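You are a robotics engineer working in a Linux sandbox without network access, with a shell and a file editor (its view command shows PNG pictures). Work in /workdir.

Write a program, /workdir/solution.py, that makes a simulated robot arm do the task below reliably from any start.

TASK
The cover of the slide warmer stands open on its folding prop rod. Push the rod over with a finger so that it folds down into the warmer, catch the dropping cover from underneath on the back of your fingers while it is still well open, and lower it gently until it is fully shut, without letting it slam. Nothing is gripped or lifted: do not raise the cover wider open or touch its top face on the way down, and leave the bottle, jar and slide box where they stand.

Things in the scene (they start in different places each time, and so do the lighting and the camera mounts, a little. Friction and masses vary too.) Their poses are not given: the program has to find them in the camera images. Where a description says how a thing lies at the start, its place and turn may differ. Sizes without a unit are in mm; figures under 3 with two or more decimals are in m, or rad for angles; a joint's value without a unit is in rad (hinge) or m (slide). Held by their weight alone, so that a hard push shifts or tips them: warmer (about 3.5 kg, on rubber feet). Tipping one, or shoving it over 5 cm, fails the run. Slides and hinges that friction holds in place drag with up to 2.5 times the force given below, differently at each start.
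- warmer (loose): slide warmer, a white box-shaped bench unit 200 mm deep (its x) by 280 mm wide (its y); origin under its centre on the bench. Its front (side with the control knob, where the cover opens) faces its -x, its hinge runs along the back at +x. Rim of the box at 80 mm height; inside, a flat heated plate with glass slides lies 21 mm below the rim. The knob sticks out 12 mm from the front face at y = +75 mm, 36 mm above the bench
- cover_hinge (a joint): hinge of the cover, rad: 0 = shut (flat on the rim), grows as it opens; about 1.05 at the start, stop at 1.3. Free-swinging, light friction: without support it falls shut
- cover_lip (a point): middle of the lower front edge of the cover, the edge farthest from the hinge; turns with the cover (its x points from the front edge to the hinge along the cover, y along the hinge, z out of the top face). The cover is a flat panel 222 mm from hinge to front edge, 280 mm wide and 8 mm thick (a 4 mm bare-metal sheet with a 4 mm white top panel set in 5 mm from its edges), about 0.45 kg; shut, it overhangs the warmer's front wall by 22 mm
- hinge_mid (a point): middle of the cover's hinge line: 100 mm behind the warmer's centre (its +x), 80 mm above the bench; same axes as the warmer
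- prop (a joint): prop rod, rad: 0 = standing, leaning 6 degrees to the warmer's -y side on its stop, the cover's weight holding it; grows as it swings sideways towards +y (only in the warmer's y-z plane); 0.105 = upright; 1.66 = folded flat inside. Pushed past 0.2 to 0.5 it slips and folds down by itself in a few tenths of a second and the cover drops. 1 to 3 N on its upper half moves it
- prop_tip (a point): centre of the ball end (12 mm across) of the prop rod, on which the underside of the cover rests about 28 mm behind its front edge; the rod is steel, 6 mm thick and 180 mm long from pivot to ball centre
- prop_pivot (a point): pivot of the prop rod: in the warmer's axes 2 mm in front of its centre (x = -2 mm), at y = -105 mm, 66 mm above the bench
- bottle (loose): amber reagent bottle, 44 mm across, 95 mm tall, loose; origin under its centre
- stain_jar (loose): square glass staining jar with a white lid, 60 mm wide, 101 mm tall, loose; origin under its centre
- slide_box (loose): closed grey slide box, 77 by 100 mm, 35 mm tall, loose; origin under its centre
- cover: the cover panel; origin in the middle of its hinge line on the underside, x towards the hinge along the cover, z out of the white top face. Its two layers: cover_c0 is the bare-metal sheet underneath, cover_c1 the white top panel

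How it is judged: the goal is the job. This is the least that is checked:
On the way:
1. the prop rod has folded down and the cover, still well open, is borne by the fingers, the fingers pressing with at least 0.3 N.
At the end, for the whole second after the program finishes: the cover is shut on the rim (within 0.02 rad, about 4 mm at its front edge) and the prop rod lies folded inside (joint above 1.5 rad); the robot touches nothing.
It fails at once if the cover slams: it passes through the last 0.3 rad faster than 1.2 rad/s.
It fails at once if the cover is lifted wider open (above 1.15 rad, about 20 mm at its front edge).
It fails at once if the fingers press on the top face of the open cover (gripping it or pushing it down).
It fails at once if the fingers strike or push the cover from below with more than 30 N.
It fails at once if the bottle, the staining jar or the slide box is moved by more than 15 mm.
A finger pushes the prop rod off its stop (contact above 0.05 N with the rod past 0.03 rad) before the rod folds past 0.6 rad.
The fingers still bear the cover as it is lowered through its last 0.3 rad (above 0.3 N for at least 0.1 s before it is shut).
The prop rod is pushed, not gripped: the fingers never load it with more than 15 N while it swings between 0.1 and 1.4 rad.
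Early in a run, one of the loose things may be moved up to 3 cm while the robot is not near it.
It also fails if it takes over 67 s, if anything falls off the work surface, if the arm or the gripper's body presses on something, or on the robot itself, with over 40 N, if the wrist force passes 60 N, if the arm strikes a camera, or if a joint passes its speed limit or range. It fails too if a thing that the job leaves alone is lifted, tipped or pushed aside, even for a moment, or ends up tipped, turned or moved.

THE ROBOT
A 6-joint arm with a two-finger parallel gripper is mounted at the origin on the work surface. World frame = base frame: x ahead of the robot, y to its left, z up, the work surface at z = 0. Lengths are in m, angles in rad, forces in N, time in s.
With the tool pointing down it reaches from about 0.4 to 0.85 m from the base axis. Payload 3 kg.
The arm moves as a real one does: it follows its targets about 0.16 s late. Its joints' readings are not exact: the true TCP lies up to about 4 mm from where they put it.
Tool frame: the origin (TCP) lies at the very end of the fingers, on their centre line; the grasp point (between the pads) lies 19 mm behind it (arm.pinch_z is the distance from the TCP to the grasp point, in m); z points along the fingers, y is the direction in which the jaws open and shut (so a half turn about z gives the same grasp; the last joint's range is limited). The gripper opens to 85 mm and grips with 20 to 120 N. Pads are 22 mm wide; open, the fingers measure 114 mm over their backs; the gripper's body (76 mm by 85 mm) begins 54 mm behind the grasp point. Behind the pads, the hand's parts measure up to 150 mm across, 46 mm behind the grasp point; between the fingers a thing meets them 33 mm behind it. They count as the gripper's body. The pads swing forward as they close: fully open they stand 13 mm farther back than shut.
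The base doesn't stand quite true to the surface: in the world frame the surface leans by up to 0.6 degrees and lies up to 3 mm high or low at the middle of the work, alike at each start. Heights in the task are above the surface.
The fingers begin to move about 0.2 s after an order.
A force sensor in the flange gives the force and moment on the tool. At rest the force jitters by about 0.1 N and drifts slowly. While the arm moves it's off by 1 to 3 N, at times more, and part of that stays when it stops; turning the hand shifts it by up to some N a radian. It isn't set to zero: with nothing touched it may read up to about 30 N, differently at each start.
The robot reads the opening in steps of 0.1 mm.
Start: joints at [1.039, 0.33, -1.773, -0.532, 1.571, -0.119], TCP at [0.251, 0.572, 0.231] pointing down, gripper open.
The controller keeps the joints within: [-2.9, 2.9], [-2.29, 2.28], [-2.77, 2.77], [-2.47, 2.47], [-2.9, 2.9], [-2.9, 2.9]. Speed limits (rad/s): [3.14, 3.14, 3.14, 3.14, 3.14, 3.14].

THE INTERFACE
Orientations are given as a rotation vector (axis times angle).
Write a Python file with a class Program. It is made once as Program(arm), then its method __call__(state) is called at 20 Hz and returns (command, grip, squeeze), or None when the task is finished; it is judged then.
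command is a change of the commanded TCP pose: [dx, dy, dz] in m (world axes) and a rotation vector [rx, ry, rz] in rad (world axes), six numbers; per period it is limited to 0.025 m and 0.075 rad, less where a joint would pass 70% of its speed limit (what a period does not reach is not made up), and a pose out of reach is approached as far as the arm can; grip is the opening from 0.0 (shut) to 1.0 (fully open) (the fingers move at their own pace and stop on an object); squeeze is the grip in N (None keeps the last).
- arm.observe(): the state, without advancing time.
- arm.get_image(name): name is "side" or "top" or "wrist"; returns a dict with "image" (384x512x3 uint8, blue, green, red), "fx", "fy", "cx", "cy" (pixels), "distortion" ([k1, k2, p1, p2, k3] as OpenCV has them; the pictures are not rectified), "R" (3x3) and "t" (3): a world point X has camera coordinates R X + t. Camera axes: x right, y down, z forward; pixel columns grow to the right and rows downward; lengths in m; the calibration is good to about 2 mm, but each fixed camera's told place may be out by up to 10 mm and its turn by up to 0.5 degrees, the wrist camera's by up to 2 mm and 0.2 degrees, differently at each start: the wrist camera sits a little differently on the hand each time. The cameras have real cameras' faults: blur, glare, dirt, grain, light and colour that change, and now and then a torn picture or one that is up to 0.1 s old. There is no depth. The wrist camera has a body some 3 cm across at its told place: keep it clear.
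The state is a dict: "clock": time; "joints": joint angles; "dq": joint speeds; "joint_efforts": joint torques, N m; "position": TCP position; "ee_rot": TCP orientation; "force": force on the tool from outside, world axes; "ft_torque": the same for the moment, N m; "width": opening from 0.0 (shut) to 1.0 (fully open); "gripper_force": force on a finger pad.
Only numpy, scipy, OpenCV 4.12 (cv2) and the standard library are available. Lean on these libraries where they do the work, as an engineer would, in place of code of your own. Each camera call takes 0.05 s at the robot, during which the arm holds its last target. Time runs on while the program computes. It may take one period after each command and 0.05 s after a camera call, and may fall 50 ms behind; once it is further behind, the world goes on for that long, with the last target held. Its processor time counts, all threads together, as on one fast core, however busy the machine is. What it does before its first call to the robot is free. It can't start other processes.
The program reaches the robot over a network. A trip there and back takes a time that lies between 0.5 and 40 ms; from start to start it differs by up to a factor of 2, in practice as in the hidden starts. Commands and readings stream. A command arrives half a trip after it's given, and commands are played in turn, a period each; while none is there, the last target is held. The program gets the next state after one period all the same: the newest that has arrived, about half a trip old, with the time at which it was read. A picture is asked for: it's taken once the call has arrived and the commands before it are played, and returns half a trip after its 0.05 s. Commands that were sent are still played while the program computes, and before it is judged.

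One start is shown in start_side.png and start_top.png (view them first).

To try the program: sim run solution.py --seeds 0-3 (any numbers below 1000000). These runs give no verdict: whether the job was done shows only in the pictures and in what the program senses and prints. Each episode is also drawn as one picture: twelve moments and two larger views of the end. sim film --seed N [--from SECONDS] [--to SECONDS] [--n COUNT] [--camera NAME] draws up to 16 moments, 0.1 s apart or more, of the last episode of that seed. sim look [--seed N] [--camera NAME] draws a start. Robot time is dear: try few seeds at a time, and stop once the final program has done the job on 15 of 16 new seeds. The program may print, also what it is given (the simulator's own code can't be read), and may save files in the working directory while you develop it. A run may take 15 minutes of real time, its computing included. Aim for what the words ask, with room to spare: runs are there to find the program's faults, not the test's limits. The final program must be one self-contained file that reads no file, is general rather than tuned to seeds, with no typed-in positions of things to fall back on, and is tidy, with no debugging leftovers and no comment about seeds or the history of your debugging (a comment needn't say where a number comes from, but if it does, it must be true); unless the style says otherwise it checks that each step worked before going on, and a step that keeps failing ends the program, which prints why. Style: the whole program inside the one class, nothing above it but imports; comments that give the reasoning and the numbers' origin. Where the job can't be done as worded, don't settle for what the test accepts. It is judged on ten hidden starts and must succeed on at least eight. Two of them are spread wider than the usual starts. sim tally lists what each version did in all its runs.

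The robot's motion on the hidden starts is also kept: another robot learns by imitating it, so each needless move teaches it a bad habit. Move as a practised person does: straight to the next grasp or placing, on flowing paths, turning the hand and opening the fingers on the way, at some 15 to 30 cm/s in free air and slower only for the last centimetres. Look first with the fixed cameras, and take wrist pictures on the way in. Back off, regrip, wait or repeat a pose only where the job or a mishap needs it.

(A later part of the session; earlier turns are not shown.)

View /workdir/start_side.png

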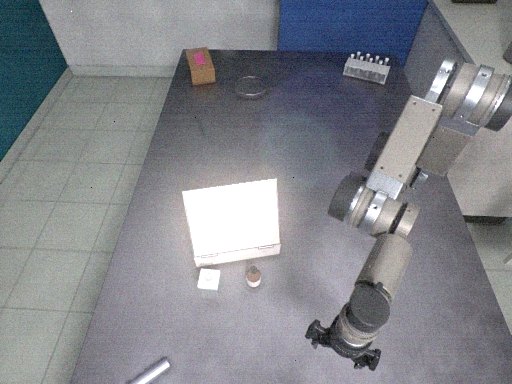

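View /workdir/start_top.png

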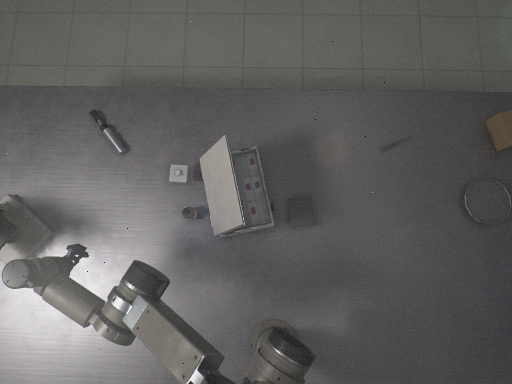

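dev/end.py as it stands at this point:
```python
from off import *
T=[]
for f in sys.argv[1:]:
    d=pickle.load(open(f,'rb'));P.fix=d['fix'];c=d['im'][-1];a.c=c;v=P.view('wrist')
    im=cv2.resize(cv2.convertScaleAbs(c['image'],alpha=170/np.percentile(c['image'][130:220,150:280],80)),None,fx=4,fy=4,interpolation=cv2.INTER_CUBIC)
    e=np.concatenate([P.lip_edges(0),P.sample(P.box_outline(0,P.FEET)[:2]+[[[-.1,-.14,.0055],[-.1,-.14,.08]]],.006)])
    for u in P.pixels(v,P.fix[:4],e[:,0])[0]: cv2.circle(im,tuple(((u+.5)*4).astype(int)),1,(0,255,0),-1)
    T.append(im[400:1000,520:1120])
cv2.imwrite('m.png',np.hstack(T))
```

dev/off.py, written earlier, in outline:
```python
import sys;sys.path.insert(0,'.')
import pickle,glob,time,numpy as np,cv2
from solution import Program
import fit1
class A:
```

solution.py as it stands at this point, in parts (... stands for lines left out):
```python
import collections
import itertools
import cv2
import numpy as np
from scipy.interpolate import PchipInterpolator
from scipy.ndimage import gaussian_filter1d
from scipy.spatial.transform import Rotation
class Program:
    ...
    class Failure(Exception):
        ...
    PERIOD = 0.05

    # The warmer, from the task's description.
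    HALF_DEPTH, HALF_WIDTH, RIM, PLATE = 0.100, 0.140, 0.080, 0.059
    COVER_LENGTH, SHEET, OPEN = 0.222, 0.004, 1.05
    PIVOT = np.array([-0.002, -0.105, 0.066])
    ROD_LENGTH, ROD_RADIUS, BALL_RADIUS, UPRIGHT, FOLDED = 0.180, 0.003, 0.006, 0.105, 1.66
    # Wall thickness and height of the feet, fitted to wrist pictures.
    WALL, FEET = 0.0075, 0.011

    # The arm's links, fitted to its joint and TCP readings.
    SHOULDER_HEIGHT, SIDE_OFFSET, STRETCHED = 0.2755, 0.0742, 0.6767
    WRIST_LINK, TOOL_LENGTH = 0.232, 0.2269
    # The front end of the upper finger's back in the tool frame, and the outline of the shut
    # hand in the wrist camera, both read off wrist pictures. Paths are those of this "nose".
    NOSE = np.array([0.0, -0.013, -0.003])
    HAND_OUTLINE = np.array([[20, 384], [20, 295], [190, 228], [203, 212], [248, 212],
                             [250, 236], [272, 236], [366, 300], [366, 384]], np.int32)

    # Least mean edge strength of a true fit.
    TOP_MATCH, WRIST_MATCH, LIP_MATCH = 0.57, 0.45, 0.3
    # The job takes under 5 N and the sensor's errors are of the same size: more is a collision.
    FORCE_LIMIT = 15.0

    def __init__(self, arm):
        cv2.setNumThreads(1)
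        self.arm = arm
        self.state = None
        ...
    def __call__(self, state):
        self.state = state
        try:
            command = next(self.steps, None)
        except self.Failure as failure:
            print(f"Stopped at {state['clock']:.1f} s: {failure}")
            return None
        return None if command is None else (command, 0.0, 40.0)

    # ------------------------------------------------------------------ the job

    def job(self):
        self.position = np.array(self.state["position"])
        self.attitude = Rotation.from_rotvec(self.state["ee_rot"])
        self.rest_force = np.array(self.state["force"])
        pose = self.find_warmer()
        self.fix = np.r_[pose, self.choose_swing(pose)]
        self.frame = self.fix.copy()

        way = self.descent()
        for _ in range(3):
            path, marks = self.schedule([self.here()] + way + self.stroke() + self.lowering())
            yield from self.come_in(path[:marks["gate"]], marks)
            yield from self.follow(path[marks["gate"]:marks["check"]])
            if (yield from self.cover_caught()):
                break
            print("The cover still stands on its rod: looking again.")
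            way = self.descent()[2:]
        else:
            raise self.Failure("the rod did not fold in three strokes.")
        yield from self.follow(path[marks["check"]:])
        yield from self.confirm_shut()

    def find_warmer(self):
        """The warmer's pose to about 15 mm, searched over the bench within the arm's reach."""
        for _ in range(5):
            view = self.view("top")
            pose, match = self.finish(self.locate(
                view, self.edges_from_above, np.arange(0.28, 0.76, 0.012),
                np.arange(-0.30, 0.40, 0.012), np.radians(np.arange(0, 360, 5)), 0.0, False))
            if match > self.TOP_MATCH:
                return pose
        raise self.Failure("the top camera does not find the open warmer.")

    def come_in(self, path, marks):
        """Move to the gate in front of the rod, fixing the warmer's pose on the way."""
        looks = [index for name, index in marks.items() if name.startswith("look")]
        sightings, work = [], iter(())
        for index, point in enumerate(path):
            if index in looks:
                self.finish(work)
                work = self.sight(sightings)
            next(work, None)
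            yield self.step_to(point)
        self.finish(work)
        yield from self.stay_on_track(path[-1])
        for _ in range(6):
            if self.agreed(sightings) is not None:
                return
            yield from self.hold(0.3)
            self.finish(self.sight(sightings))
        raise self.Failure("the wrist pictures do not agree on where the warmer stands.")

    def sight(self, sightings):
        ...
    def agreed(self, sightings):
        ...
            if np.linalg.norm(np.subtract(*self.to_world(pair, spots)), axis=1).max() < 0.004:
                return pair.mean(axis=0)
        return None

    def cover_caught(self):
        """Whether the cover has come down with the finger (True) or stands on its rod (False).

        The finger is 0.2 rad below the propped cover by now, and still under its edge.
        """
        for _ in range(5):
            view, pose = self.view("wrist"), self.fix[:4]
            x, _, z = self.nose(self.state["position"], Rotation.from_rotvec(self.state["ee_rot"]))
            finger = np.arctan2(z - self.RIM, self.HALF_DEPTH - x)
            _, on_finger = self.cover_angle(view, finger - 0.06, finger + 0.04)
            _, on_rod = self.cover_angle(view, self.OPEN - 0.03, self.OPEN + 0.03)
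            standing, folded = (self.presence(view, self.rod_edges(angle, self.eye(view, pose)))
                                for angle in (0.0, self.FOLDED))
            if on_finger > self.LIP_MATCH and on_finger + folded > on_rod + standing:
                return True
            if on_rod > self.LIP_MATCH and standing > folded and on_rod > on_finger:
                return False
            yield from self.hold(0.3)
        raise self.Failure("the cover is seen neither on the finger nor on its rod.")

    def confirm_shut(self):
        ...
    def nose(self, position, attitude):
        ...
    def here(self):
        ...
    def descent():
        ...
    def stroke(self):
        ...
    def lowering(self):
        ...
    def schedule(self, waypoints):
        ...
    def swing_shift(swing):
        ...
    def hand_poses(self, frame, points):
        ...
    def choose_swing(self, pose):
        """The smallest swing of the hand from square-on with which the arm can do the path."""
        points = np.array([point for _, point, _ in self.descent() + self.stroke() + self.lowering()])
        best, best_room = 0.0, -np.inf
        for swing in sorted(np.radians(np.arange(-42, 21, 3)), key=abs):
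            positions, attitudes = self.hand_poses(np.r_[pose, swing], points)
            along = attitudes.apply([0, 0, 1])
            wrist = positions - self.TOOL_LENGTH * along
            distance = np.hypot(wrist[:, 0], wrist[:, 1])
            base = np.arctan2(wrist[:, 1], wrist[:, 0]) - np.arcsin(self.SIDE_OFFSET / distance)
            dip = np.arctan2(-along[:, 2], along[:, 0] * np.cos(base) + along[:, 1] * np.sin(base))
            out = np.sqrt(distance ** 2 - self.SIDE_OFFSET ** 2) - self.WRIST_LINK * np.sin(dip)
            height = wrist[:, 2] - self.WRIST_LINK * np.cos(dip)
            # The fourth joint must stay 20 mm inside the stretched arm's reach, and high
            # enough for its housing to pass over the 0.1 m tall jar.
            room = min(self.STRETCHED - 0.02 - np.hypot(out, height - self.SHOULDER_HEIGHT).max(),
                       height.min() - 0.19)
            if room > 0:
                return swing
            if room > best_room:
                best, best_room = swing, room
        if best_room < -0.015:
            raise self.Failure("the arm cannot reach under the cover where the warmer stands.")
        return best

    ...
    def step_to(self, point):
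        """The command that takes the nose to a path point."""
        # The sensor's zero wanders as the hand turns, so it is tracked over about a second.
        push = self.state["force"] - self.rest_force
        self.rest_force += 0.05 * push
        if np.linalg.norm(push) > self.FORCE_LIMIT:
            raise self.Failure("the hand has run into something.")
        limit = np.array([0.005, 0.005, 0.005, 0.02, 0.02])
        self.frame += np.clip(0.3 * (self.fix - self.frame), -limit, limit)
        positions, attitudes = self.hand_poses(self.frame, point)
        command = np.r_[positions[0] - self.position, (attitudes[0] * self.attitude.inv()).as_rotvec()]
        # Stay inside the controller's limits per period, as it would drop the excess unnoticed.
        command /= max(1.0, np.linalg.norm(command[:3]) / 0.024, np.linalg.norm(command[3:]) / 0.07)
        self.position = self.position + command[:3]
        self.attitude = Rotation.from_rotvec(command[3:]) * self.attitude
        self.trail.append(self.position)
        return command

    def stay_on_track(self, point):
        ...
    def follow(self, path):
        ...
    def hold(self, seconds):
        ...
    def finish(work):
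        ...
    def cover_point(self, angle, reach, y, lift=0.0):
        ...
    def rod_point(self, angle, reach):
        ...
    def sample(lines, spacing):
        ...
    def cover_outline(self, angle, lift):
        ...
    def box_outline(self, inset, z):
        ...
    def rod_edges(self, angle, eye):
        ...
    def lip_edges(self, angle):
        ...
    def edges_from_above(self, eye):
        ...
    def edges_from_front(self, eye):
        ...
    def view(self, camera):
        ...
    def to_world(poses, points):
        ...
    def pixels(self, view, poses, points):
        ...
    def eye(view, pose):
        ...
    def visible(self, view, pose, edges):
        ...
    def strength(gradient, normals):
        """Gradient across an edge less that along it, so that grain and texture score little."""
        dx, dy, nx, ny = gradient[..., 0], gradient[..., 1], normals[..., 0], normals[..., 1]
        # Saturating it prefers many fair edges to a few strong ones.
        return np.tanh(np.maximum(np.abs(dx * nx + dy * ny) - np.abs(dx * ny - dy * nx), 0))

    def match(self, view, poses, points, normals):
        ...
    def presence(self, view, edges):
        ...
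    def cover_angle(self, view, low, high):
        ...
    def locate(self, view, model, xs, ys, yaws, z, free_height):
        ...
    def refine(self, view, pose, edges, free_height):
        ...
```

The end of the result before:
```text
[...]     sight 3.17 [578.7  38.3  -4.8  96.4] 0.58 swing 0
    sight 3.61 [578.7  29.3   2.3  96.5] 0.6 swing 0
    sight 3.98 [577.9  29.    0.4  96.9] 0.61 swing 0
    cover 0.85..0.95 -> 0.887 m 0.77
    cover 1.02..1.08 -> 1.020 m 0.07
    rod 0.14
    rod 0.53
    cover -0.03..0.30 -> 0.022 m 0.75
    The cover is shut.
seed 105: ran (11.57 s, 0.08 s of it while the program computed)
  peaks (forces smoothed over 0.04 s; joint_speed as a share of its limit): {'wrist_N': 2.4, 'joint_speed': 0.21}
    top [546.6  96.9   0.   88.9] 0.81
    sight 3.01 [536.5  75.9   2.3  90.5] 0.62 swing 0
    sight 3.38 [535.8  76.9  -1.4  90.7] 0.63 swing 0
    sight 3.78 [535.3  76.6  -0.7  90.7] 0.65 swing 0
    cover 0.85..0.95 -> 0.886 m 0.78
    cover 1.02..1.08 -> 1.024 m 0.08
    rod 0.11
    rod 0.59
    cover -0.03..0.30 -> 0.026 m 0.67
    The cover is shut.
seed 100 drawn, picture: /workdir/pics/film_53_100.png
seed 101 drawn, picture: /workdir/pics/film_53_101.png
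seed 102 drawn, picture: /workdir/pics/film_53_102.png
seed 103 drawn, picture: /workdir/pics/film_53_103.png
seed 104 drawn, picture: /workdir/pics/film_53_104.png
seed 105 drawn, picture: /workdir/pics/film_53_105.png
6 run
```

```bash
cd /workdir; python3 dev/end.py w/d10[0-5].pkl; python3 - <<'E'
import cv2,numpy as np
m=cv2.imread('m.png')[120:];cv2.imwrite('m.png',np.vstack([m[:,:1800],m[:,1800:]]))
E
cat > dev/bear.py <<'E'
from off import *
from scipy.spatial.transform import Rotation as Ro
for fn in sys.argv[1:]:
    d=pickle.load(open(fn,'rb'));f=d['fix'];Z=Ro.from_euler('z',-f[3]);L=[]
    for st,pc,fr in d['log']:
        n=Z.apply(st['position']+Ro.from_rotvec(st['ee_rot']).apply(P.NOSE)-f[:3]);L.append([st['clock'],np.arctan2(n[2]-.08,.1-n[0]),*Z.apply(st['force'])])
    L=np.array(L);L=L[L[:,0]>6];k=np.argmax(L[:,1]<.3);L=L[k-1:];z=L[(L[:,1]<-.05)&(L[:,1]>-.085)][:5,2:].mean(0)
    print(fn,'t %.2f'%L[0,0],'max rate %.2f'%(-np.diff(L[:,1])/np.diff(L[:,0])).max(),'Fz at nose angle .25 .15 .1 .05 .02 0 -.02 -.04:',np.round([np.interp(-a,-L[:32,1],L[:32,4]-z[2]) for a in(.25,.15,.1,.05,.02,0,-.02,-.04)],1))
E
python3 dev/bear.py w/d10[0-5].pkl; sim film --seed 100 --from 7.8 --to 9.3 --n 16 --camera wrist
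```

View /workdir/m.png

```text
w/d100.pkl t 7.92 max rate 0.53 Fz at nose angle .25 .15 .1 .05 .02 0 -.02 -.04: [-1.  -1.6 -1.5 -1.7 -2.  -1.3 -0.5  0.5]
w/d101.pkl t 8.54 max rate 0.47 Fz at nose angle .25 .15 .1 .05 .02 0 -.02 -.04: [-2.1 -2.  -1.6 -2.8 -2.  -1.8 -0.9  1. ]
w/d102.pkl t 7.89 max rate 0.49 Fz at nose angle .25 .15 .1 .05 .02 0 -.02 -.04: [-2.8 -1.8 -2.3 -2.1 -2.3 -1.5 -2.1  0.1]
w/d103.pkl t 8.59 max rate 0.53 Fz at nose angle .25 .15 .1 .05 .02 0 -.02 -.04: [-1.8 -1.  -2.7 -2.9 -2.8 -1.7 -1.5  0.2]
w/d104.pkl t 8.57 max rate 0.53 Fz at nose angle .25 .15 .1 .05 .02 0 -.02 -.04: [-1.9 -2.2 -1.9 -2.1 -2.2 -2.5 -2.2 -0.4]
w/d105.pkl t 8.30 max rate 0.51 Fz at nose angle .25 .15 .1 .05 .02 0 -.02 -.04: [-2.  -1.9 -1.2 -1.6 -2.1 -1.5 -0.  -0.2]
picture: /workdir/pics/part_3_100.png
```

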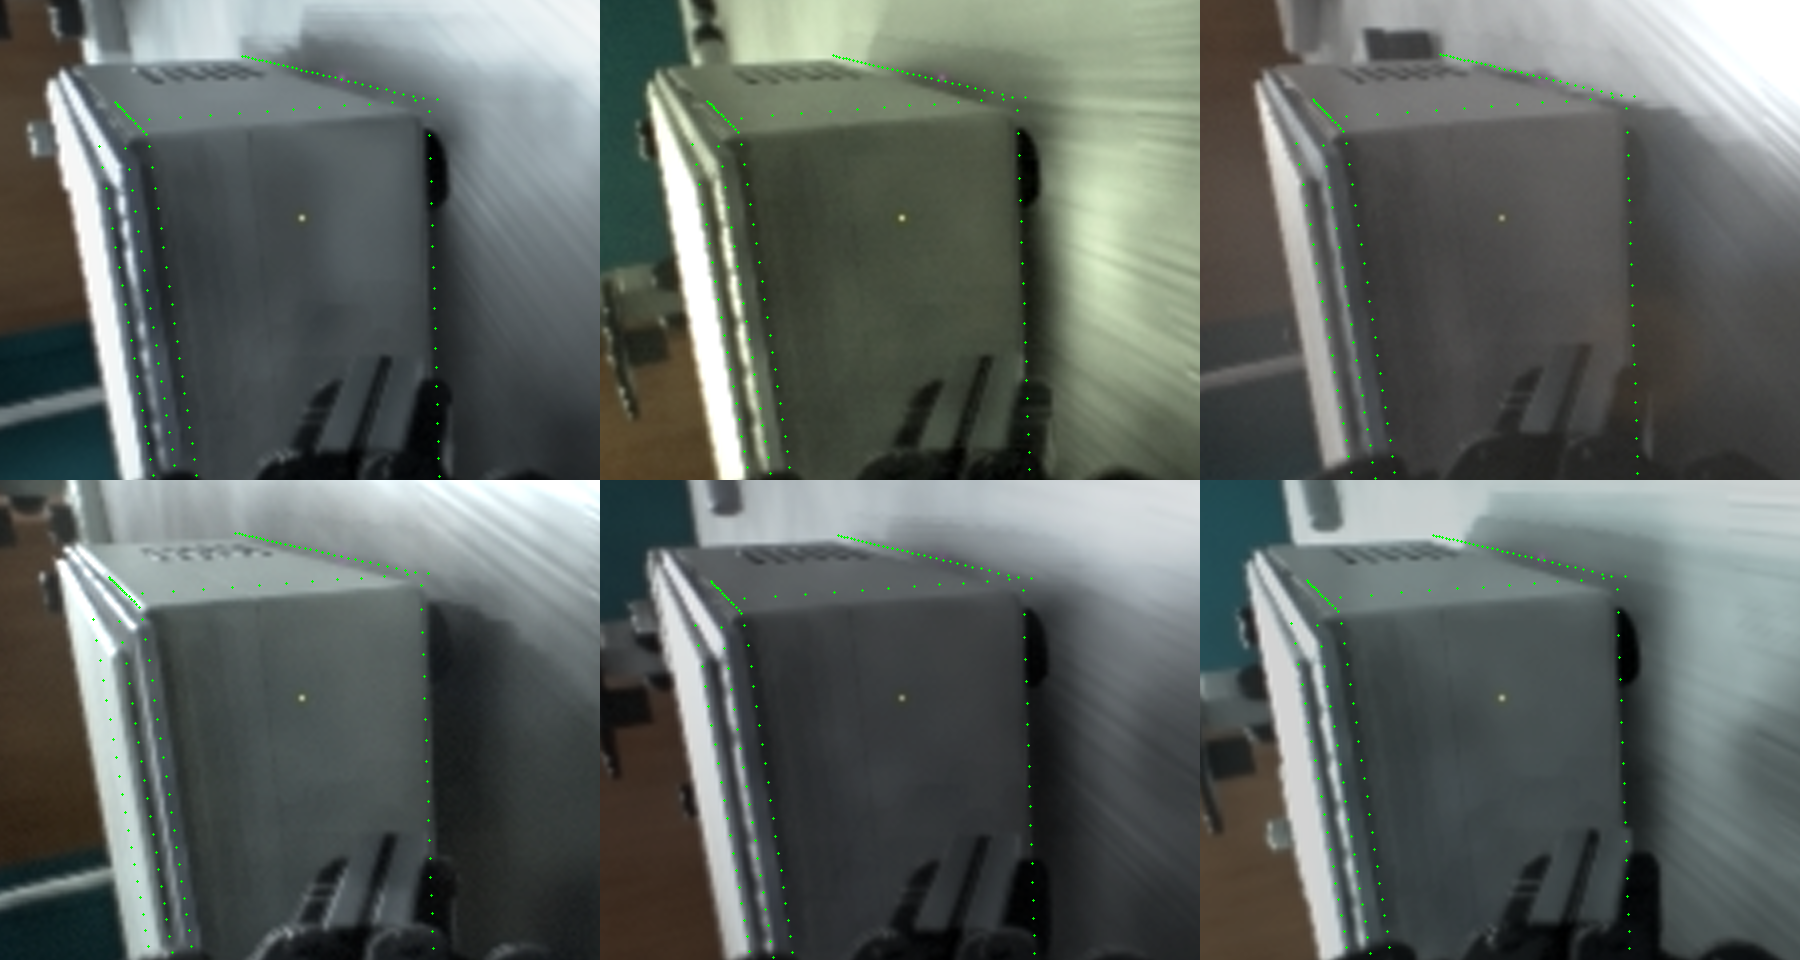

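```bash
cd /workdir; python3 - <<'E'
s=open('solution.py').read()
s=s.replace("np.arange(-42, 21, 3)","np.arange(-45, 21, 3)")
s=s.replace("    # Least mean edge strength of a true fit.\n","    # Least mean edge strength (0 to 1) to believe a fit. In sample pictures true fits scored\n    # at least 0.66 from the top, 0.49 from the wrist and 0.49 on the cover's edge alone.\n")
s=s.replace("    # The job takes under 5 N and the sensor's errors are of the same size: more is a collision.","    # The rod and the cover take a few newtons, and the sensor errs by as much: this is a collision.")
s=s.replace("    # Wall thickness and height of the feet,","    # Wall thickness and height of the box's lower edge,")
s=s.replace("""        # Saturating it prefers many fair edges to a few strong ones.
""","").replace('''        """Gradient across an edge less that along it, so that grain and texture score little."""
''','''        """Gradient across an edge less that along it, so that grain and texture score little.

        It saturates, so that many fair edges outweigh a few strong ones.
        """
''')
s=s.replace('''        """The warmer's pose to about 15 mm,''','''        """The warmer's pose to about 20 mm,''')
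s=s.replace("    def job(self):\n",'    def job(self):\n        """Yields one command per period. Stroke and lowering are one unbroken path."""\n')
s=s.replace("The finger is 0.2 rad below","The finger is some 0.15 rad below")
s=s.replace("        for _ in range(6):\n            if self.agreed","        # Only if the pictures taken on the move disagree does the hand wait for more.\n        for _ in range(6):\n            if self.agreed")
s=s.replace("        limit = np.array([0.005","        # Corrections of the fix come in at no more than 0.1 m/s and 0.4 rad/s.\n        limit = np.array([0.005")
s=s.replace("        return None if command is None else (command, 0.0, 40.0)","        # The jaws shut on the way in and stay shut; they never hold anything.\n        return None if command is None else (command, 0.0, 40.0)")
s=s.replace('''        """The smallest swing of the hand from square-on with which the arm can do the path."""''','''        """The smallest swing of the hand from square-on with which the arm can do the path.

        Joints 2 to 4 are parallel, so the fourth joint's place follows from the hand's pose.
        """''')
open('solution.py','w').write(s)
E
cat solution.py; awk 'length>110' solution.py
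```

```text
import collections
import itertools

import cv2
import numpy as np
from scipy.interpolate import PchipInterpolator
from scipy.ndimage import gaussian_filter1d
from scipy.spatial.transform import Rotation


class Program:
    """Fold the slide warmer's prop rod, catch the cover and lower it shut.

    The hand is shut and held like a blade, one finger above the other. It comes over the
    cover and slips under it beside the rod, just below the underside. A sideways stroke
    pushes the rod over, and the cover drops a few millimetres onto the back of the upper
    finger. The finger draws out to the front edge and follows it down. It ends in the 22 mm
    by which the cover overhangs the front wall, so it bears the cover right onto the rim.

    The top camera finds the warmer; the wrist camera corrects that on the way in. Both fit
    the warmer's edges. A warmer pose is [x, y, z, yaw]; paths are in the warmer's axes.
    """

    class Failure(Exception):
        """A step did not work, and going on would not help."""

    PERIOD = 0.05

    # The warmer, from the task's description.
    HALF_DEPTH, HALF_WIDTH, RIM, PLATE = 0.100, 0.140, 0.080, 0.059
    COVER_LENGTH, SHEET, OPEN = 0.222, 0.004, 1.05
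    PIVOT = np.array([-0.002, -0.105, 0.066])
    ROD_LENGTH, ROD_RADIUS, BALL_RADIUS, UPRIGHT, FOLDED = 0.180, 0.003, 0.006, 0.105, 1.66
    # Wall thickness and height of the box's lower edge, fitted to wrist pictures.
    WALL, FEET = 0.0075, 0.011

    # The arm's links, fitted to its joint and TCP readings.
    SHOULDER_HEIGHT, SIDE_OFFSET, STRETCHED = 0.2755, 0.0742, 0.6767
    WRIST_LINK, TOOL_LENGTH = 0.232, 0.2269
    # The front end of the upper finger's back in the tool frame, and the outline of the shut
    # hand in the wrist camera, both read off wrist pictures. Paths are those of this "nose".
    NOSE = np.array([0.0, -0.013, -0.003])
    HAND_OUTLINE = np.array([[20, 384], [20, 295], [190, 228], [203, 212], [248, 212],
                             [250, 236], [272, 236], [366, 300], [366, 384]], np.int32)

    # Least mean edge strength (0 to 1) to believe a fit. In sample pictures true fits scored
    # at least 0.66 from the top, 0.49 from the wrist and 0.49 on the cover's edge alone.
    TOP_MATCH, WRIST_MATCH, LIP_MATCH = 0.57, 0.45, 0.3
    # The rod and the cover take a few newtons, and the sensor errs by as much: this is a collision.
    FORCE_LIMIT = 15.0

    def __init__(self, arm):
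        cv2.setNumThreads(1)
        self.arm = arm
        self.state = None
        self.position = self.attitude = None  # the commanded TCP pose
        self.trail = collections.deque(maxlen=12)  # recent targets: the arm runs behind them
        self.rest_force = None
        self.fix = None    # best knowledge: the warmer's pose and the hand's swing
        self.frame = None  # what the motion uses: it glides to the fix without a jerk
        self.steps = self.job()

    def __call__(self, state):
        self.state = state
        try:
            command = next(self.steps, None)
        except self.Failure as failure:
            print(f"Stopped at {state['clock']:.1f} s: {failure}")
            return None
        # The jaws shut on the way in and stay shut; they never hold anything.
        return None if command is None else (command, 0.0, 40.0)

    # ------------------------------------------------------------------ the job

    def job(self):
        """Yields one command per period. Stroke and lowering are one unbroken path."""
        self.position = np.array(self.state["position"])
        self.attitude = Rotation.from_rotvec(self.state["ee_rot"])
        self.rest_force = np.array(self.state["force"])
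        pose = self.find_warmer()
        self.fix = np.r_[pose, self.choose_swing(pose)]
        self.frame = self.fix.copy()

        way = self.descent()
        for _ in range(3):
            path, marks = self.schedule([self.here()] + way + self.stroke() + self.lowering())
            yield from self.come_in(path[:marks["gate"]], marks)
            yield from self.follow(path[marks["gate"]:marks["check"]])
            if (yield from self.cover_caught()):
                break
            print("The cover still stands on its rod: looking again.")
            way = self.descent()[2:]
        else:
            raise self.Failure("the rod did not fold in three strokes.")
        yield from self.follow(path[marks["check"]:])
        yield from self.confirm_shut()

    def find_warmer(self):
        """The warmer's pose to about 20 mm, searched over the bench within the arm's reach."""
        for _ in range(5):
            view = self.view("top")
            pose, match = self.finish(self.locate(
                view, self.edges_from_above, np.arange(0.28, 0.76, 0.012),
                np.arange(-0.30, 0.40, 0.012), np.radians(np.arange(0, 360, 5)), 0.0, False))
            if match > self.TOP_MATCH:
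                return pose
        raise self.Failure("the top camera does not find the open warmer.")

    def come_in(self, path, marks):
        """Move to the gate in front of the rod, fixing the warmer's pose on the way."""
        looks = [index for name, index in marks.items() if name.startswith("look")]
        sightings, work = [], iter(())
        for index, point in enumerate(path):
            if index in looks:
                self.finish(work)
                work = self.sight(sightings)
            next(work, None)
            yield self.step_to(point)
        self.finish(work)
        yield from self.stay_on_track(path[-1])
        # Only if the pictures taken on the move disagree does the hand wait for more.
        for _ in range(6):
            if self.agreed(sightings) is not None:
                return
            yield from self.hold(0.3)
            self.finish(self.sight(sightings))
        raise self.Failure("the wrist pictures do not agree on where the warmer stands.")

    def sight(self, sightings):
        """Take a wrist picture and update the fix, in slices short enough to keep moving."""
        view = self.view("wrist")
        # The top camera may be 20 mm out, and the warmer may have been moved by 30 mm since.
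        span = np.arange(-0.048, 0.049, 0.006)
        x, y, z, yaw = self.fix[:4]
        pose, match = yield from self.locate(view, self.edges_from_front, x + span, y + span,
                                             yaw + np.arange(-0.12, 0.121, 0.03), z, True)
        if match > self.WRIST_MATCH:
            sightings.append(pose)
            agreed = self.agreed(sightings)
            pose = pose if agreed is None else agreed
            self.fix = np.r_[pose, self.choose_swing(pose)]

    def agreed(self, sightings):
        """The newest sighting averaged with the latest one that bears it out, or None.

        They must agree within 4 mm at the rod's ball and where the finger sets the cover down.
        A stale or torn picture, or a fit on the wrong edge, gives a pose that no other shares.
        """
        spots = np.array([self.rod_point(0.0, self.ROD_LENGTH),
                          self.cover_point(0.0, self.COVER_LENGTH, -0.085)])
        for earlier in sightings[-2::-1]:
            pair = np.array([sightings[-1], earlier])
            if np.linalg.norm(np.subtract(*self.to_world(pair, spots)), axis=1).max() < 0.004:
                return pair.mean(axis=0)
        return None

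    def cover_caught(self):
        """Whether the cover has come down with the finger (True) or stands on its rod (False).

        The finger is some 0.15 rad below the propped cover by now, and still under its edge.
        """
        for _ in range(5):
            view, pose = self.view("wrist"), self.fix[:4]
            x, _, z = self.nose(self.state["position"], Rotation.from_rotvec(self.state["ee_rot"]))
            finger = np.arctan2(z - self.RIM, self.HALF_DEPTH - x)
            _, on_finger = self.cover_angle(view, finger - 0.06, finger + 0.04)
            _, on_rod = self.cover_angle(view, self.OPEN - 0.03, self.OPEN + 0.03)
            standing, folded = (self.presence(view, self.rod_edges(angle, self.eye(view, pose)))
                                for angle in (0.0, self.FOLDED))
            if on_finger > self.LIP_MATCH and on_finger + folded > on_rod + standing:
                return True
            if on_rod > self.LIP_MATCH and standing > folded and on_rod > on_finger:
                return False
            yield from self.hold(0.3)
        raise self.Failure("the cover is seen neither on the finger nor on its rod.")

    def confirm_shut(self):
        """The cover can only lie on the rim with the rod folded, so this confirms both.

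        The picture tells the angle to about 0.03 rad: the edge's layers look much alike.
        """
        for _ in range(4):
            angle, match = self.cover_angle(self.view("wrist"), -0.03, 0.3)
            if match > self.LIP_MATCH and angle < 0.04:
                print("The cover is shut.")
                return
            yield from self.hold(0.3)
        raise self.Failure(f"the cover is not seen shut (best fit {angle:.2f} rad).")

    # ------------------------------------------------------------------ the path
    # A waypoint is (name, [x, y, z, pitch, turn], speed): the nose's place, the fingers' pitch
    # below the horizontal, and the hand's turn about the vertical on top of its working swing.

    def nose(self, position, attitude):
        """The nose's place in the warmer's axes, for a TCP pose."""
        offset = position + attitude.apply(self.NOSE) - self.frame[:3]
        return Rotation.from_euler("z", -self.frame[3]).apply(offset)

    def here(self):
        """The commanded pose as a waypoint."""
        yaw, swing = self.frame[3:]
        across, _, along = self.attitude.as_matrix().T
        turn = (np.arctan2(across[0], -across[1]) - yaw - swing + np.pi) % (2 * np.pi) - np.pi
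        place = self.nose(self.position, self.attitude) - self.swing_shift(swing)
        return "", [*place, np.arcsin(np.clip(-along[2], -1, 1)), turn], 0.30

    @staticmethod
    def descent():
        """Over the cover's edge (x = -0.01, z = 0.277) and down in front of it, tipping the hand.

        The room is enough for a warmer 50 mm from where the top camera put it. From the three
        places to look, the wrist camera sees the whole warmer past the hand.
        """
        return [("", [0.040, -0.020, 0.340, 1.00, 0.0], 0.28),
                ("look1", [-0.060, -0.076, 0.327, 0.81, 0.0], 0.16),
                ("look2", [-0.083, -0.106, 0.300, 0.72, 0.0], 0.13),
                ("look3", [-0.077, -0.133, 0.270, 0.62, 0.0], 0.12),
                ("gate", [-0.045, -0.149, 0.245, 0.51, 0.0], 0.10)]

    def stroke(self):
        """In beside the rod, then sideways until the rod is past 0.6 rad and must slip.

        The nose runs 14 mm beyond the rod's plane and 7 mm from the cover's underside. At a
        pitch of 0.38 rad the knuckles behind the fingers stay 10 mm clear of the cover.
        """
        x = self.PIVOT[0] + 0.014
        z = self.RIM + (self.HALF_DEPTH - x) * np.tan(self.OPEN) - 0.007 / np.cos(self.OPEN)
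        return [("", [x - 0.008, -0.150, z + 0.003, 0.39, 0.0], 0.05),
                ("", [x, -0.140, z, 0.38, 0.0], 0.05),
                ("", [x, -0.110, z, 0.38, 0.0], 0.08),
                ("", [x, -0.055, z, 0.38, 0.0], 0.08),
                ("", [x - 0.003, -0.042, z, 0.38, 0.0], 0.04)]

    def lowering(self):
        """Out along the underside, round the hinge with the cover's edge, and away.

        The finger keeps drawing out a little to the very end: were the edge made to climb its
        sloping back, friction would wedge it. The nose ends in the middle of the overhang. The
        hand tips up and keeps to the rod's side, clear of the bench and of what stands before
        the knob. The cover turns at about 0.5 rad/s and lands at 0.2 rad/s. Its edge rides a
        little above the nose, so the arc goes on to 0.08 rad below the rim.
        """
        # name, angle about the hinge, distance from it, y, pitch, speed
        arc = [("", 0.92, 0.180, -0.046, 0.38, 0.08), ("check", 0.83, 0.192, -0.054, 0.38, 0.10),
               ("", 0.72, 0.196, -0.063, 0.40, 0.11), ("", 0.58, 0.197, -0.072, 0.43, 0.11),
               ("", 0.44, 0.199, -0.079, 0.46, 0.11), ("", 0.30, 0.201, -0.083, 0.48, 0.10),
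               ("", 0.16, 0.2045, -0.085, 0.48, 0.07), ("", 0.04, 0.2085, -0.085, 0.48, 0.04),
               ("", -0.08, 0.213, -0.085, 0.48, 0.04)]
        way = [(name, [*self.cover_point(angle, reach, y), pitch, 0.0], speed)
               for name, angle, reach, y, pitch, speed in arc]
        return way + [("", [-0.119, -0.085, 0.056, 0.50, 0.0], 0.07),
                      ("", [-0.150, -0.085, 0.058, 0.58, 0.0], 0.15)]

    def schedule(self, waypoints):
        """One point per period through the waypoints, and the index of each named waypoint."""
        names, points, speeds = zip(*waypoints)
        points = np.array(points)
        knots = np.r_[0, np.cumsum(np.linalg.norm(np.diff(points[:, :3], axis=0), axis=1))]
        along = np.linspace(0, knots[-1], 1500)
        # Starting and stopping at 0.6 m/s^2.
        ramp = np.sqrt(2 * 0.6 * np.minimum(along, knots[-1] - along)) + 0.01
        speed = np.minimum(np.interp(along, knots, speeds), ramp)
        times = np.r_[0, np.cumsum(2 * np.diff(along) / (speed[1:] + speed[:-1]))]
        ticks = np.interp(np.arange(0, times[-1] + self.PERIOD, self.PERIOD), times, along)
        # This interpolant never overshoots a waypoint; the filter rounds its corners.
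        path = gaussian_filter1d(PchipInterpolator(knots, points)(ticks), 1.0, axis=0, mode="nearest")
        return path, {name: int(np.searchsorted(ticks, knot))
                      for name, knot in zip(names, knots) if name}

    @staticmethod
    def swing_shift(swing):
        """Swung towards the rod, the pad leads with a corner and is wider in the rod's plane."""
        return np.array([0.009, 0.014, 0.0]) * min(np.sin(swing), 0.0)

    def hand_poses(self, frame, points):
        """TCP positions and attitudes in the world for path points."""
        points = np.atleast_2d(points)
        heading = frame[3] + frame[4] + points[:, 4]
        # The quarter turns put the jaws one above the other, the camera on the rod's side.
        attitudes = Rotation.from_euler("ZYZ", np.c_[heading, np.pi / 2 + points[:, 3],
                                                     np.full(len(points), -np.pi / 2)])
        noses = self.to_world(frame[None, :4], points[:, :3] + self.swing_shift(frame[4]))[0]
        return noses - attitudes.apply(self.NOSE), attitudes

    def choose_swing(self, pose):
        """The smallest swing of the hand from square-on with which the arm can do the path.

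        Joints 2 to 4 are parallel, so the fourth joint's place follows from the hand's pose.
        """
        points = np.array([point for _, point, _ in self.descent() + self.stroke() + self.lowering()])
< truncated lines 291-294 >
... along = attitudes.apply([0, 0, 1])
            wrist = positions - self.TOOL_LENGTH * along
            distance = np.hypot(wrist[:, 0], wrist[:, 1])
            base = np.arctan2(wrist[:, 1], wrist[:, 0]) - np.arcsin(self.SIDE_OFFSET / distance)
            dip = np.arctan2(-along[:, 2], along[:, 0] * np.cos(base) + along[:, 1] * np.sin(base))
            out = np.sqrt(distance ** 2 - self.SIDE_OFFSET ** 2) - self.WRIST_LINK * np.sin(dip)
            height = wrist[:, 2] - self.WRIST_LINK * np.cos(dip)
            # The fourth joint must stay 20 mm inside the stretched arm's reach, and high
            # enough for its housing to pass over the 0.1 m tall jar.
            room = min(self.STRETCHED - 0.02 - np.hypot(out, height - self.SHOULDER_HEIGHT).max(),
                       height.min() - 0.19)
            if room > 0:
                return swing
            if room > best_room:
                best, best_room = swing, room
        if best_room < -0.015:
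            raise self.Failure("the arm cannot reach under the cover where the warmer stands.")
        return best

    # ------------------------------------------------------------------ moving

    def step_to(self, point):
        """The command that takes the nose to a path point."""
        # The sensor's zero wanders as the hand turns, so it is tracked over about a second.
        push = self.state["force"] - self.rest_force
        self.rest_force += 0.05 * push
        if np.linalg.norm(push) > self.FORCE_LIMIT:
            raise self.Failure("the hand has run into something.")
        # Corrections of the fix come in at no more than 0.1 m/s and 0.4 rad/s.
        limit = np.array([0.005, 0.005, 0.005, 0.02, 0.02])
        self.frame += np.clip(0.3 * (self.fix - self.frame), -limit, limit)
        positions, attitudes = self.hand_poses(self.frame, point)
        command = np.r_[positions[0] - self.position, (attitudes[0] * self.attitude.inv()).as_rotvec()]
        # Stay inside the controller's limits per period, as it would drop the excess unnoticed.
        command /= max(1.0, np.linalg.norm(command[:3]) / 0.024, np.linalg.norm(command[3:]) / 0.07)
        self.position = self.position + command[:3]
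        self.attitude = Rotation.from_rotvec(command[3:]) * self.attitude
        self.trail.append(self.position)
        return command

    def stay_on_track(self, point):
        """Commands are increments: if the controller dropped any, start afresh from the reading."""
        if np.linalg.norm(np.array(self.trail) - self.state["position"], axis=1).min() < 0.008:
            return
        yield from self.hold(0.6)
        self.position = np.array(self.state["position"])
        self.attitude = Rotation.from_rotvec(self.state["ee_rot"])
        yield from self.follow(self.schedule([self.here(), ("", point, 0.1)])[0])
        yield from self.hold(0.6)
        if np.linalg.norm(self.position - self.state["position"]) > 0.004:
            raise self.Failure("the arm does not get to its place in front of the rod.")

    def follow(self, path):
        for point in path:
            yield self.step_to(point)

    def hold(self, seconds):
        for _ in range(round(seconds / self.PERIOD)):
            yield np.zeros(6)

    @staticmethod
    def finish(work):
        """Run a sliced computation to its end and return its result."""
        try:
            while True:
                next(work)
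        except StopIteration as stop:
            return stop.value

    # ------------------------------------------------------------------ the warmer's shape
    # A set of edges is an array [n, 2, 3]: sample points, each with its edge's direction.

    def cover_point(self, angle, reach, y, lift=0.0):
        """A point `reach` from the hinge along the cover and `lift` above its underside."""
        cos, sin = np.cos(angle), np.sin(angle)
        return np.array([self.HALF_DEPTH - reach * cos + lift * sin, y,
                         self.RIM + reach * sin + lift * cos])

    def rod_point(self, angle, reach):
        lean = angle - self.UPRIGHT
        return self.PIVOT + reach * np.array([0.0, np.sin(lean), np.cos(lean)])

    @staticmethod
    def sample(lines, spacing):
        edges = []
        for start, end in np.array(lines, float):
            length = np.linalg.norm(end - start)
            count = max(int(length / spacing), 2)
            points = start + np.outer((np.arange(count) + 0.5) / count, end - start)
            edges.append(np.stack([points, np.tile((end - start) / length, (count, 1))], axis=1))
        return np.concatenate(edges)

    def cover_outline(self, angle, lift):
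        """The cover's front edge and its two sides."""
        front, back = ([self.cover_point(angle, reach, y, lift)
                        for y in (-self.HALF_WIDTH, self.HALF_WIDTH)]
                       for reach in (self.COVER_LENGTH, 0.0))
        return [front, [back[0], front[0]], [back[1], front[1]]]

    def box_outline(self, inset, z):
        """Front, rod side, far side and back of a rectangle round the box."""
        x, y = self.HALF_DEPTH - inset, self.HALF_WIDTH - inset
        return [[[-x, -y, z], [-x, y, z]], [[-x, -y, z], [x, -y, z]],
                [[-x, y, z], [x, y, z]], [[x, -y, z], [x, y, z]]]

    def rod_edges(self, angle, eye):
        """The outline of the rod and its ball as seen from `eye`."""
        tip = self.rod_point(angle, self.ROD_LENGTH)
        side = np.cross(tip - self.PIVOT, eye - tip)
        side /= np.linalg.norm(side)
        up = np.cross(side, eye - tip) / np.linalg.norm(eye - tip)
        shaft = np.array([self.rod_point(angle, 0.015), self.rod_point(angle, 0.170)])
        turns = np.linspace(0, 2 * np.pi, 16, endpoint=False)[:, None]
        ball = np.stack([tip + self.BALL_RADIUS * (np.cos(turns) * side + np.sin(turns) * up),
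                         np.cos(turns) * up - np.sin(turns) * side], axis=1)
        flanks = [shaft + sign * self.ROD_RADIUS * side for sign in (-1, 1)]
        return np.concatenate([self.sample(flanks, 0.008), ball])

    def lip_edges(self, angle):
        """The layers of the cover's front edge on the rod's side, and the corner's side edge."""
        y = -self.HALF_WIDTH
        layers = [(self.COVER_LENGTH, 0.0), (self.COVER_LENGTH, self.SHEET),
                  (self.COVER_LENGTH - 0.005, 2 * self.SHEET)]
        lines = [[self.cover_point(angle, reach, end, lift) for end in (y, y + 0.08)]
                 for reach, lift in layers]
        side = [self.cover_point(angle, self.COVER_LENGTH - back, y) for back in (0.0, 0.06)]
        return self.sample(lines + [side], 0.004)

    def edges_from_above(self, eye):
        """The cover and the part of the rim that it does not hide."""
        x, y = self.HALF_DEPTH, self.HALF_WIDTH
        front, _, _, back = self.box_outline(0.0, self.RIM)
        sides = [[[-x, side, self.RIM], [-0.02, side, self.RIM]] for side in (-y, y)]
        return self.sample(self.cover_outline(self.OPEN, self.SHEET / 2) + [front, back] + sides, 0.025)

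    def edges_from_front(self, eye):
        """What the wrist camera sees from before the warmer, on the rod's side."""
        corner = [[-self.HALF_DEPTH, -self.HALF_WIDTH, z] for z in (self.FEET, self.RIM)]
        lines = (self.cover_outline(self.OPEN, 0.0) + self.cover_outline(self.OPEN, self.SHEET)[:2]
                 + self.box_outline(0.0, self.RIM)[:3] + self.box_outline(self.WALL, self.RIM)
                 + self.box_outline(self.WALL, self.PLATE)[2:] + self.box_outline(0.0, self.FEET)[:1]
                 + [corner])
        return np.concatenate([self.sample(lines, 0.012), self.rod_edges(0.0, eye)])

    # ------------------------------------------------------------------ seeing

    def view(self, camera):
        """A picture's calibration with its gradient, freed of distortion and of the lighting."""
        view = dict(self.arm.get_image(camera))
        view["K"] = np.array([[view["fx"], 0, view["cx"]], [0, view["fy"], view["cy"]], [0, 0, 1]])
        grey = cv2.cvtColor(view["image"], cv2.COLOR_BGR2GRAY)
        if np.any(view["distortion"]):
            grey = cv2.undistort(grey, view["K"], np.asarray(view["distortion"]))
        # The logarithm makes an edge as strong in shade as in light. Dividing by the contrast
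        # around it lets the faint white-on-white edges count as much as a glint.
        level = cv2.GaussianBlur(np.log(grey.astype(np.float32) + 10), (0, 0), 0.7)
        dx, dy = (cv2.Sobel(level, cv2.CV_32F, *order, scale=1 / 8) for order in ((1, 0), (0, 1)))
        contrast = cv2.GaussianBlur(cv2.magnitude(dx, dy), (0, 0), 2.5) + 0.01
        view["gradient"] = np.dstack([dx / contrast, dy / contrast])
        view["clear"] = np.ones(grey.shape, np.uint8)
        if camera == "wrist":
            cv2.fillPoly(view["clear"], [self.HAND_OUTLINE], 0)
            view["gradient"] *= view["clear"][..., None]
        return view

    @staticmethod
    def to_world(poses, points):
        """[poses, points, 3]: points of the warmer in the world, for each pose."""
        x, y, z, yaw = poses.T[..., None]
        cos, sin = np.cos(yaw), np.sin(yaw)
        return np.stack([x + cos * points[:, 0] - sin * points[:, 1],
                         y + sin * points[:, 0] + cos * points[:, 1], z + points[:, 2]], axis=-1)

    def pixels(self, view, poses, points):
        rays = self.to_world(np.atleast_2d(poses), points) @ (view["K"] @ view["R"]).T + view["K"] @ view["t"]
        return (rays[..., :2] / np.maximum(rays[..., 2:], 1e-3)).astype(np.float32)

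    @staticmethod
    def eye(view, pose):
        """The camera's place in the warmer's axes."""
        return Rotation.from_euler("z", -pose[3]).apply(-view["R"].T @ view["t"] - pose[:3])

    def visible(self, view, pose, edges):
        """The edge points in the picture and off the hand, with their edges' normals in it."""
        here, ahead = (self.pixels(view, pose, edges[:, 0] + step * edges[:, 1])[0] for step in (0, 0.002))
        keep = cv2.remap(view["clear"], here[None], None, cv2.INTER_NEAREST)[0] > 0
        normals = (ahead - here)[keep, ::-1] * [-1, 1]
        return edges[keep, 0], normals / (np.linalg.norm(normals, axis=1, keepdims=True) + 1e-9)

    @staticmethod
    def strength(gradient, normals):
        """Gradient across an edge less that along it, so that grain and texture score little.

        It saturates, so that many fair edges outweigh a few strong ones.
        """
        dx, dy, nx, ny = gradient[..., 0], gradient[..., 1], normals[..., 0], normals[..., 1]
        return np.tanh(np.maximum(np.abs(dx * nx + dy * ny) - np.abs(dx * ny - dy * nx), 0))

    def match(self, view, poses, points, normals):
        """Mean edge strength under the points, for each pose."""
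        gradient = cv2.remap(view["gradient"], self.pixels(view, poses, points), None, cv2.INTER_LINEAR)
        return self.strength(gradient, normals).mean(axis=1)

    def presence(self, view, edges):
        """How well edges show where the fix puts them, give or take 2 mm."""
        pose = self.fix[:4]
        points, normals = self.visible(view, pose, edges)
        if len(points) < 10:
            return 0.0
        nudges = np.array(list(itertools.product(*[(-0.002, -0.001, 0, 0.001, 0.002)] * 2, [0], [0])))
        return self.match(view, pose + nudges, points, normals).max()

    def cover_angle(self, view, low, high):
        """The angle in a range at which the cover's edges show best, and their match."""
        fits = []
        for angle in np.arange(low, high, 0.004):
            points, normals = self.visible(view, self.fix[:4], self.lip_edges(angle))
            if len(points) >= 10:
                fits.append((angle, self.match(view, self.fix[:4], points, normals)[0]))
        return max(fits, key=lambda fit: fit[1], default=(high, 0.0))

    def locate(self, view, model, xs, ys, yaws, z, free_height):
        """Best pose and its match: a grid search, then the best few cells refined.

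        A generator that pauses after each slice of the work.
        """
        # Blurred edge maps for 8 directions, so that an edge a grid step away still counts.
        turns = np.arange(8) * np.pi / 8
        maps = np.vstack([cv2.GaussianBlur(self.strength(view["gradient"], normal), (0, 0), 1.8)
                          for normal in np.c_[np.cos(turns), np.sin(turns)].astype(np.float32)])
        yield
        centre = np.array([xs.mean(), ys.mean(), z, yaws.mean()])
        edges = model(self.eye(view, centre))
        edges = edges[::max(len(edges) // 120, 1)]
        height = len(view["clear"])
        grid = np.array(list(itertools.product(xs, ys, [z])))
        camera = view["K"] @ view["R"]
        shifts = np.float32(camera @ grid.T + (view["K"] @ view["t"])[:, None])
        cells = []
        for yaw in yaws:
            points, normals = self.visible(view, np.r_[centre[:3], yaw], edges)
            if len(points) < 20:
                continue
            turned = np.float32(camera @ Rotation.from_euler("z", yaw).apply(points).T)
            u, v, depth = turned[:, :, None] + shifts[:, None, :]
            layer = np.float32(np.round(np.arctan2(normals[:, 1:], normals[:, :1]) / np.pi * 8) % 8)
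            rows = np.clip(v / depth, 0, height - 1) + layer * height
            scores = cv2.remap(maps, u / depth, rows, cv2.INTER_LINEAR).mean(axis=0)
            cells += [(scores[index], np.r_[grid[index], yaw]) for index in np.argsort(-scores)[:2]]
        yield
        cells.sort(key=lambda cell: -cell[0])
        fits = [self.refine(view, pose, model(self.eye(view, pose)), free_height) for _, pose in cells[:6]]
        return max(fits, key=lambda fit: fit[1], default=(centre, 0.0))

    def refine(self, view, pose, edges, free_height):
        """Climb to the best match nearby with a shrinking pattern of steps."""
        points, normals = self.visible(view, pose, edges)
        if len(points) < 20:
            return pose, 0.0
        # Scale the steps so that each moves the edges by one pixel. That lets the search follow
        # the long ridge along the line of sight.
        free = np.eye(4)[[0, 1, 2, 3] if free_height else [0, 1, 3]]
        shifts = self.pixels(view, pose + 0.001 * free, points) - self.pixels(view, pose, points)
        slopes = (shifts * normals).sum(axis=2) / 0.001
        gains, axes = np.linalg.eigh(slopes @ slopes.T / len(points))
        pattern = np.array(list(itertools.product((-1, 0, 1), repeat=len(free))))
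        pattern = pattern @ (axes / np.sqrt(gains)).T @ free
        for size in (1.0, 0.7, 0.5, 0.35, 0.25, 0.15, 0.1):
            poses = pose + size * pattern
            # The bench lies within a few millimetres of z = 0, which settles that ridge.
            scores = self.match(view, poses, points, normals) - 0.02 * (poses[:, 2] / 0.005) ** 2
            pose = poses[scores.argmax()]
        return pose, scores.max()
```

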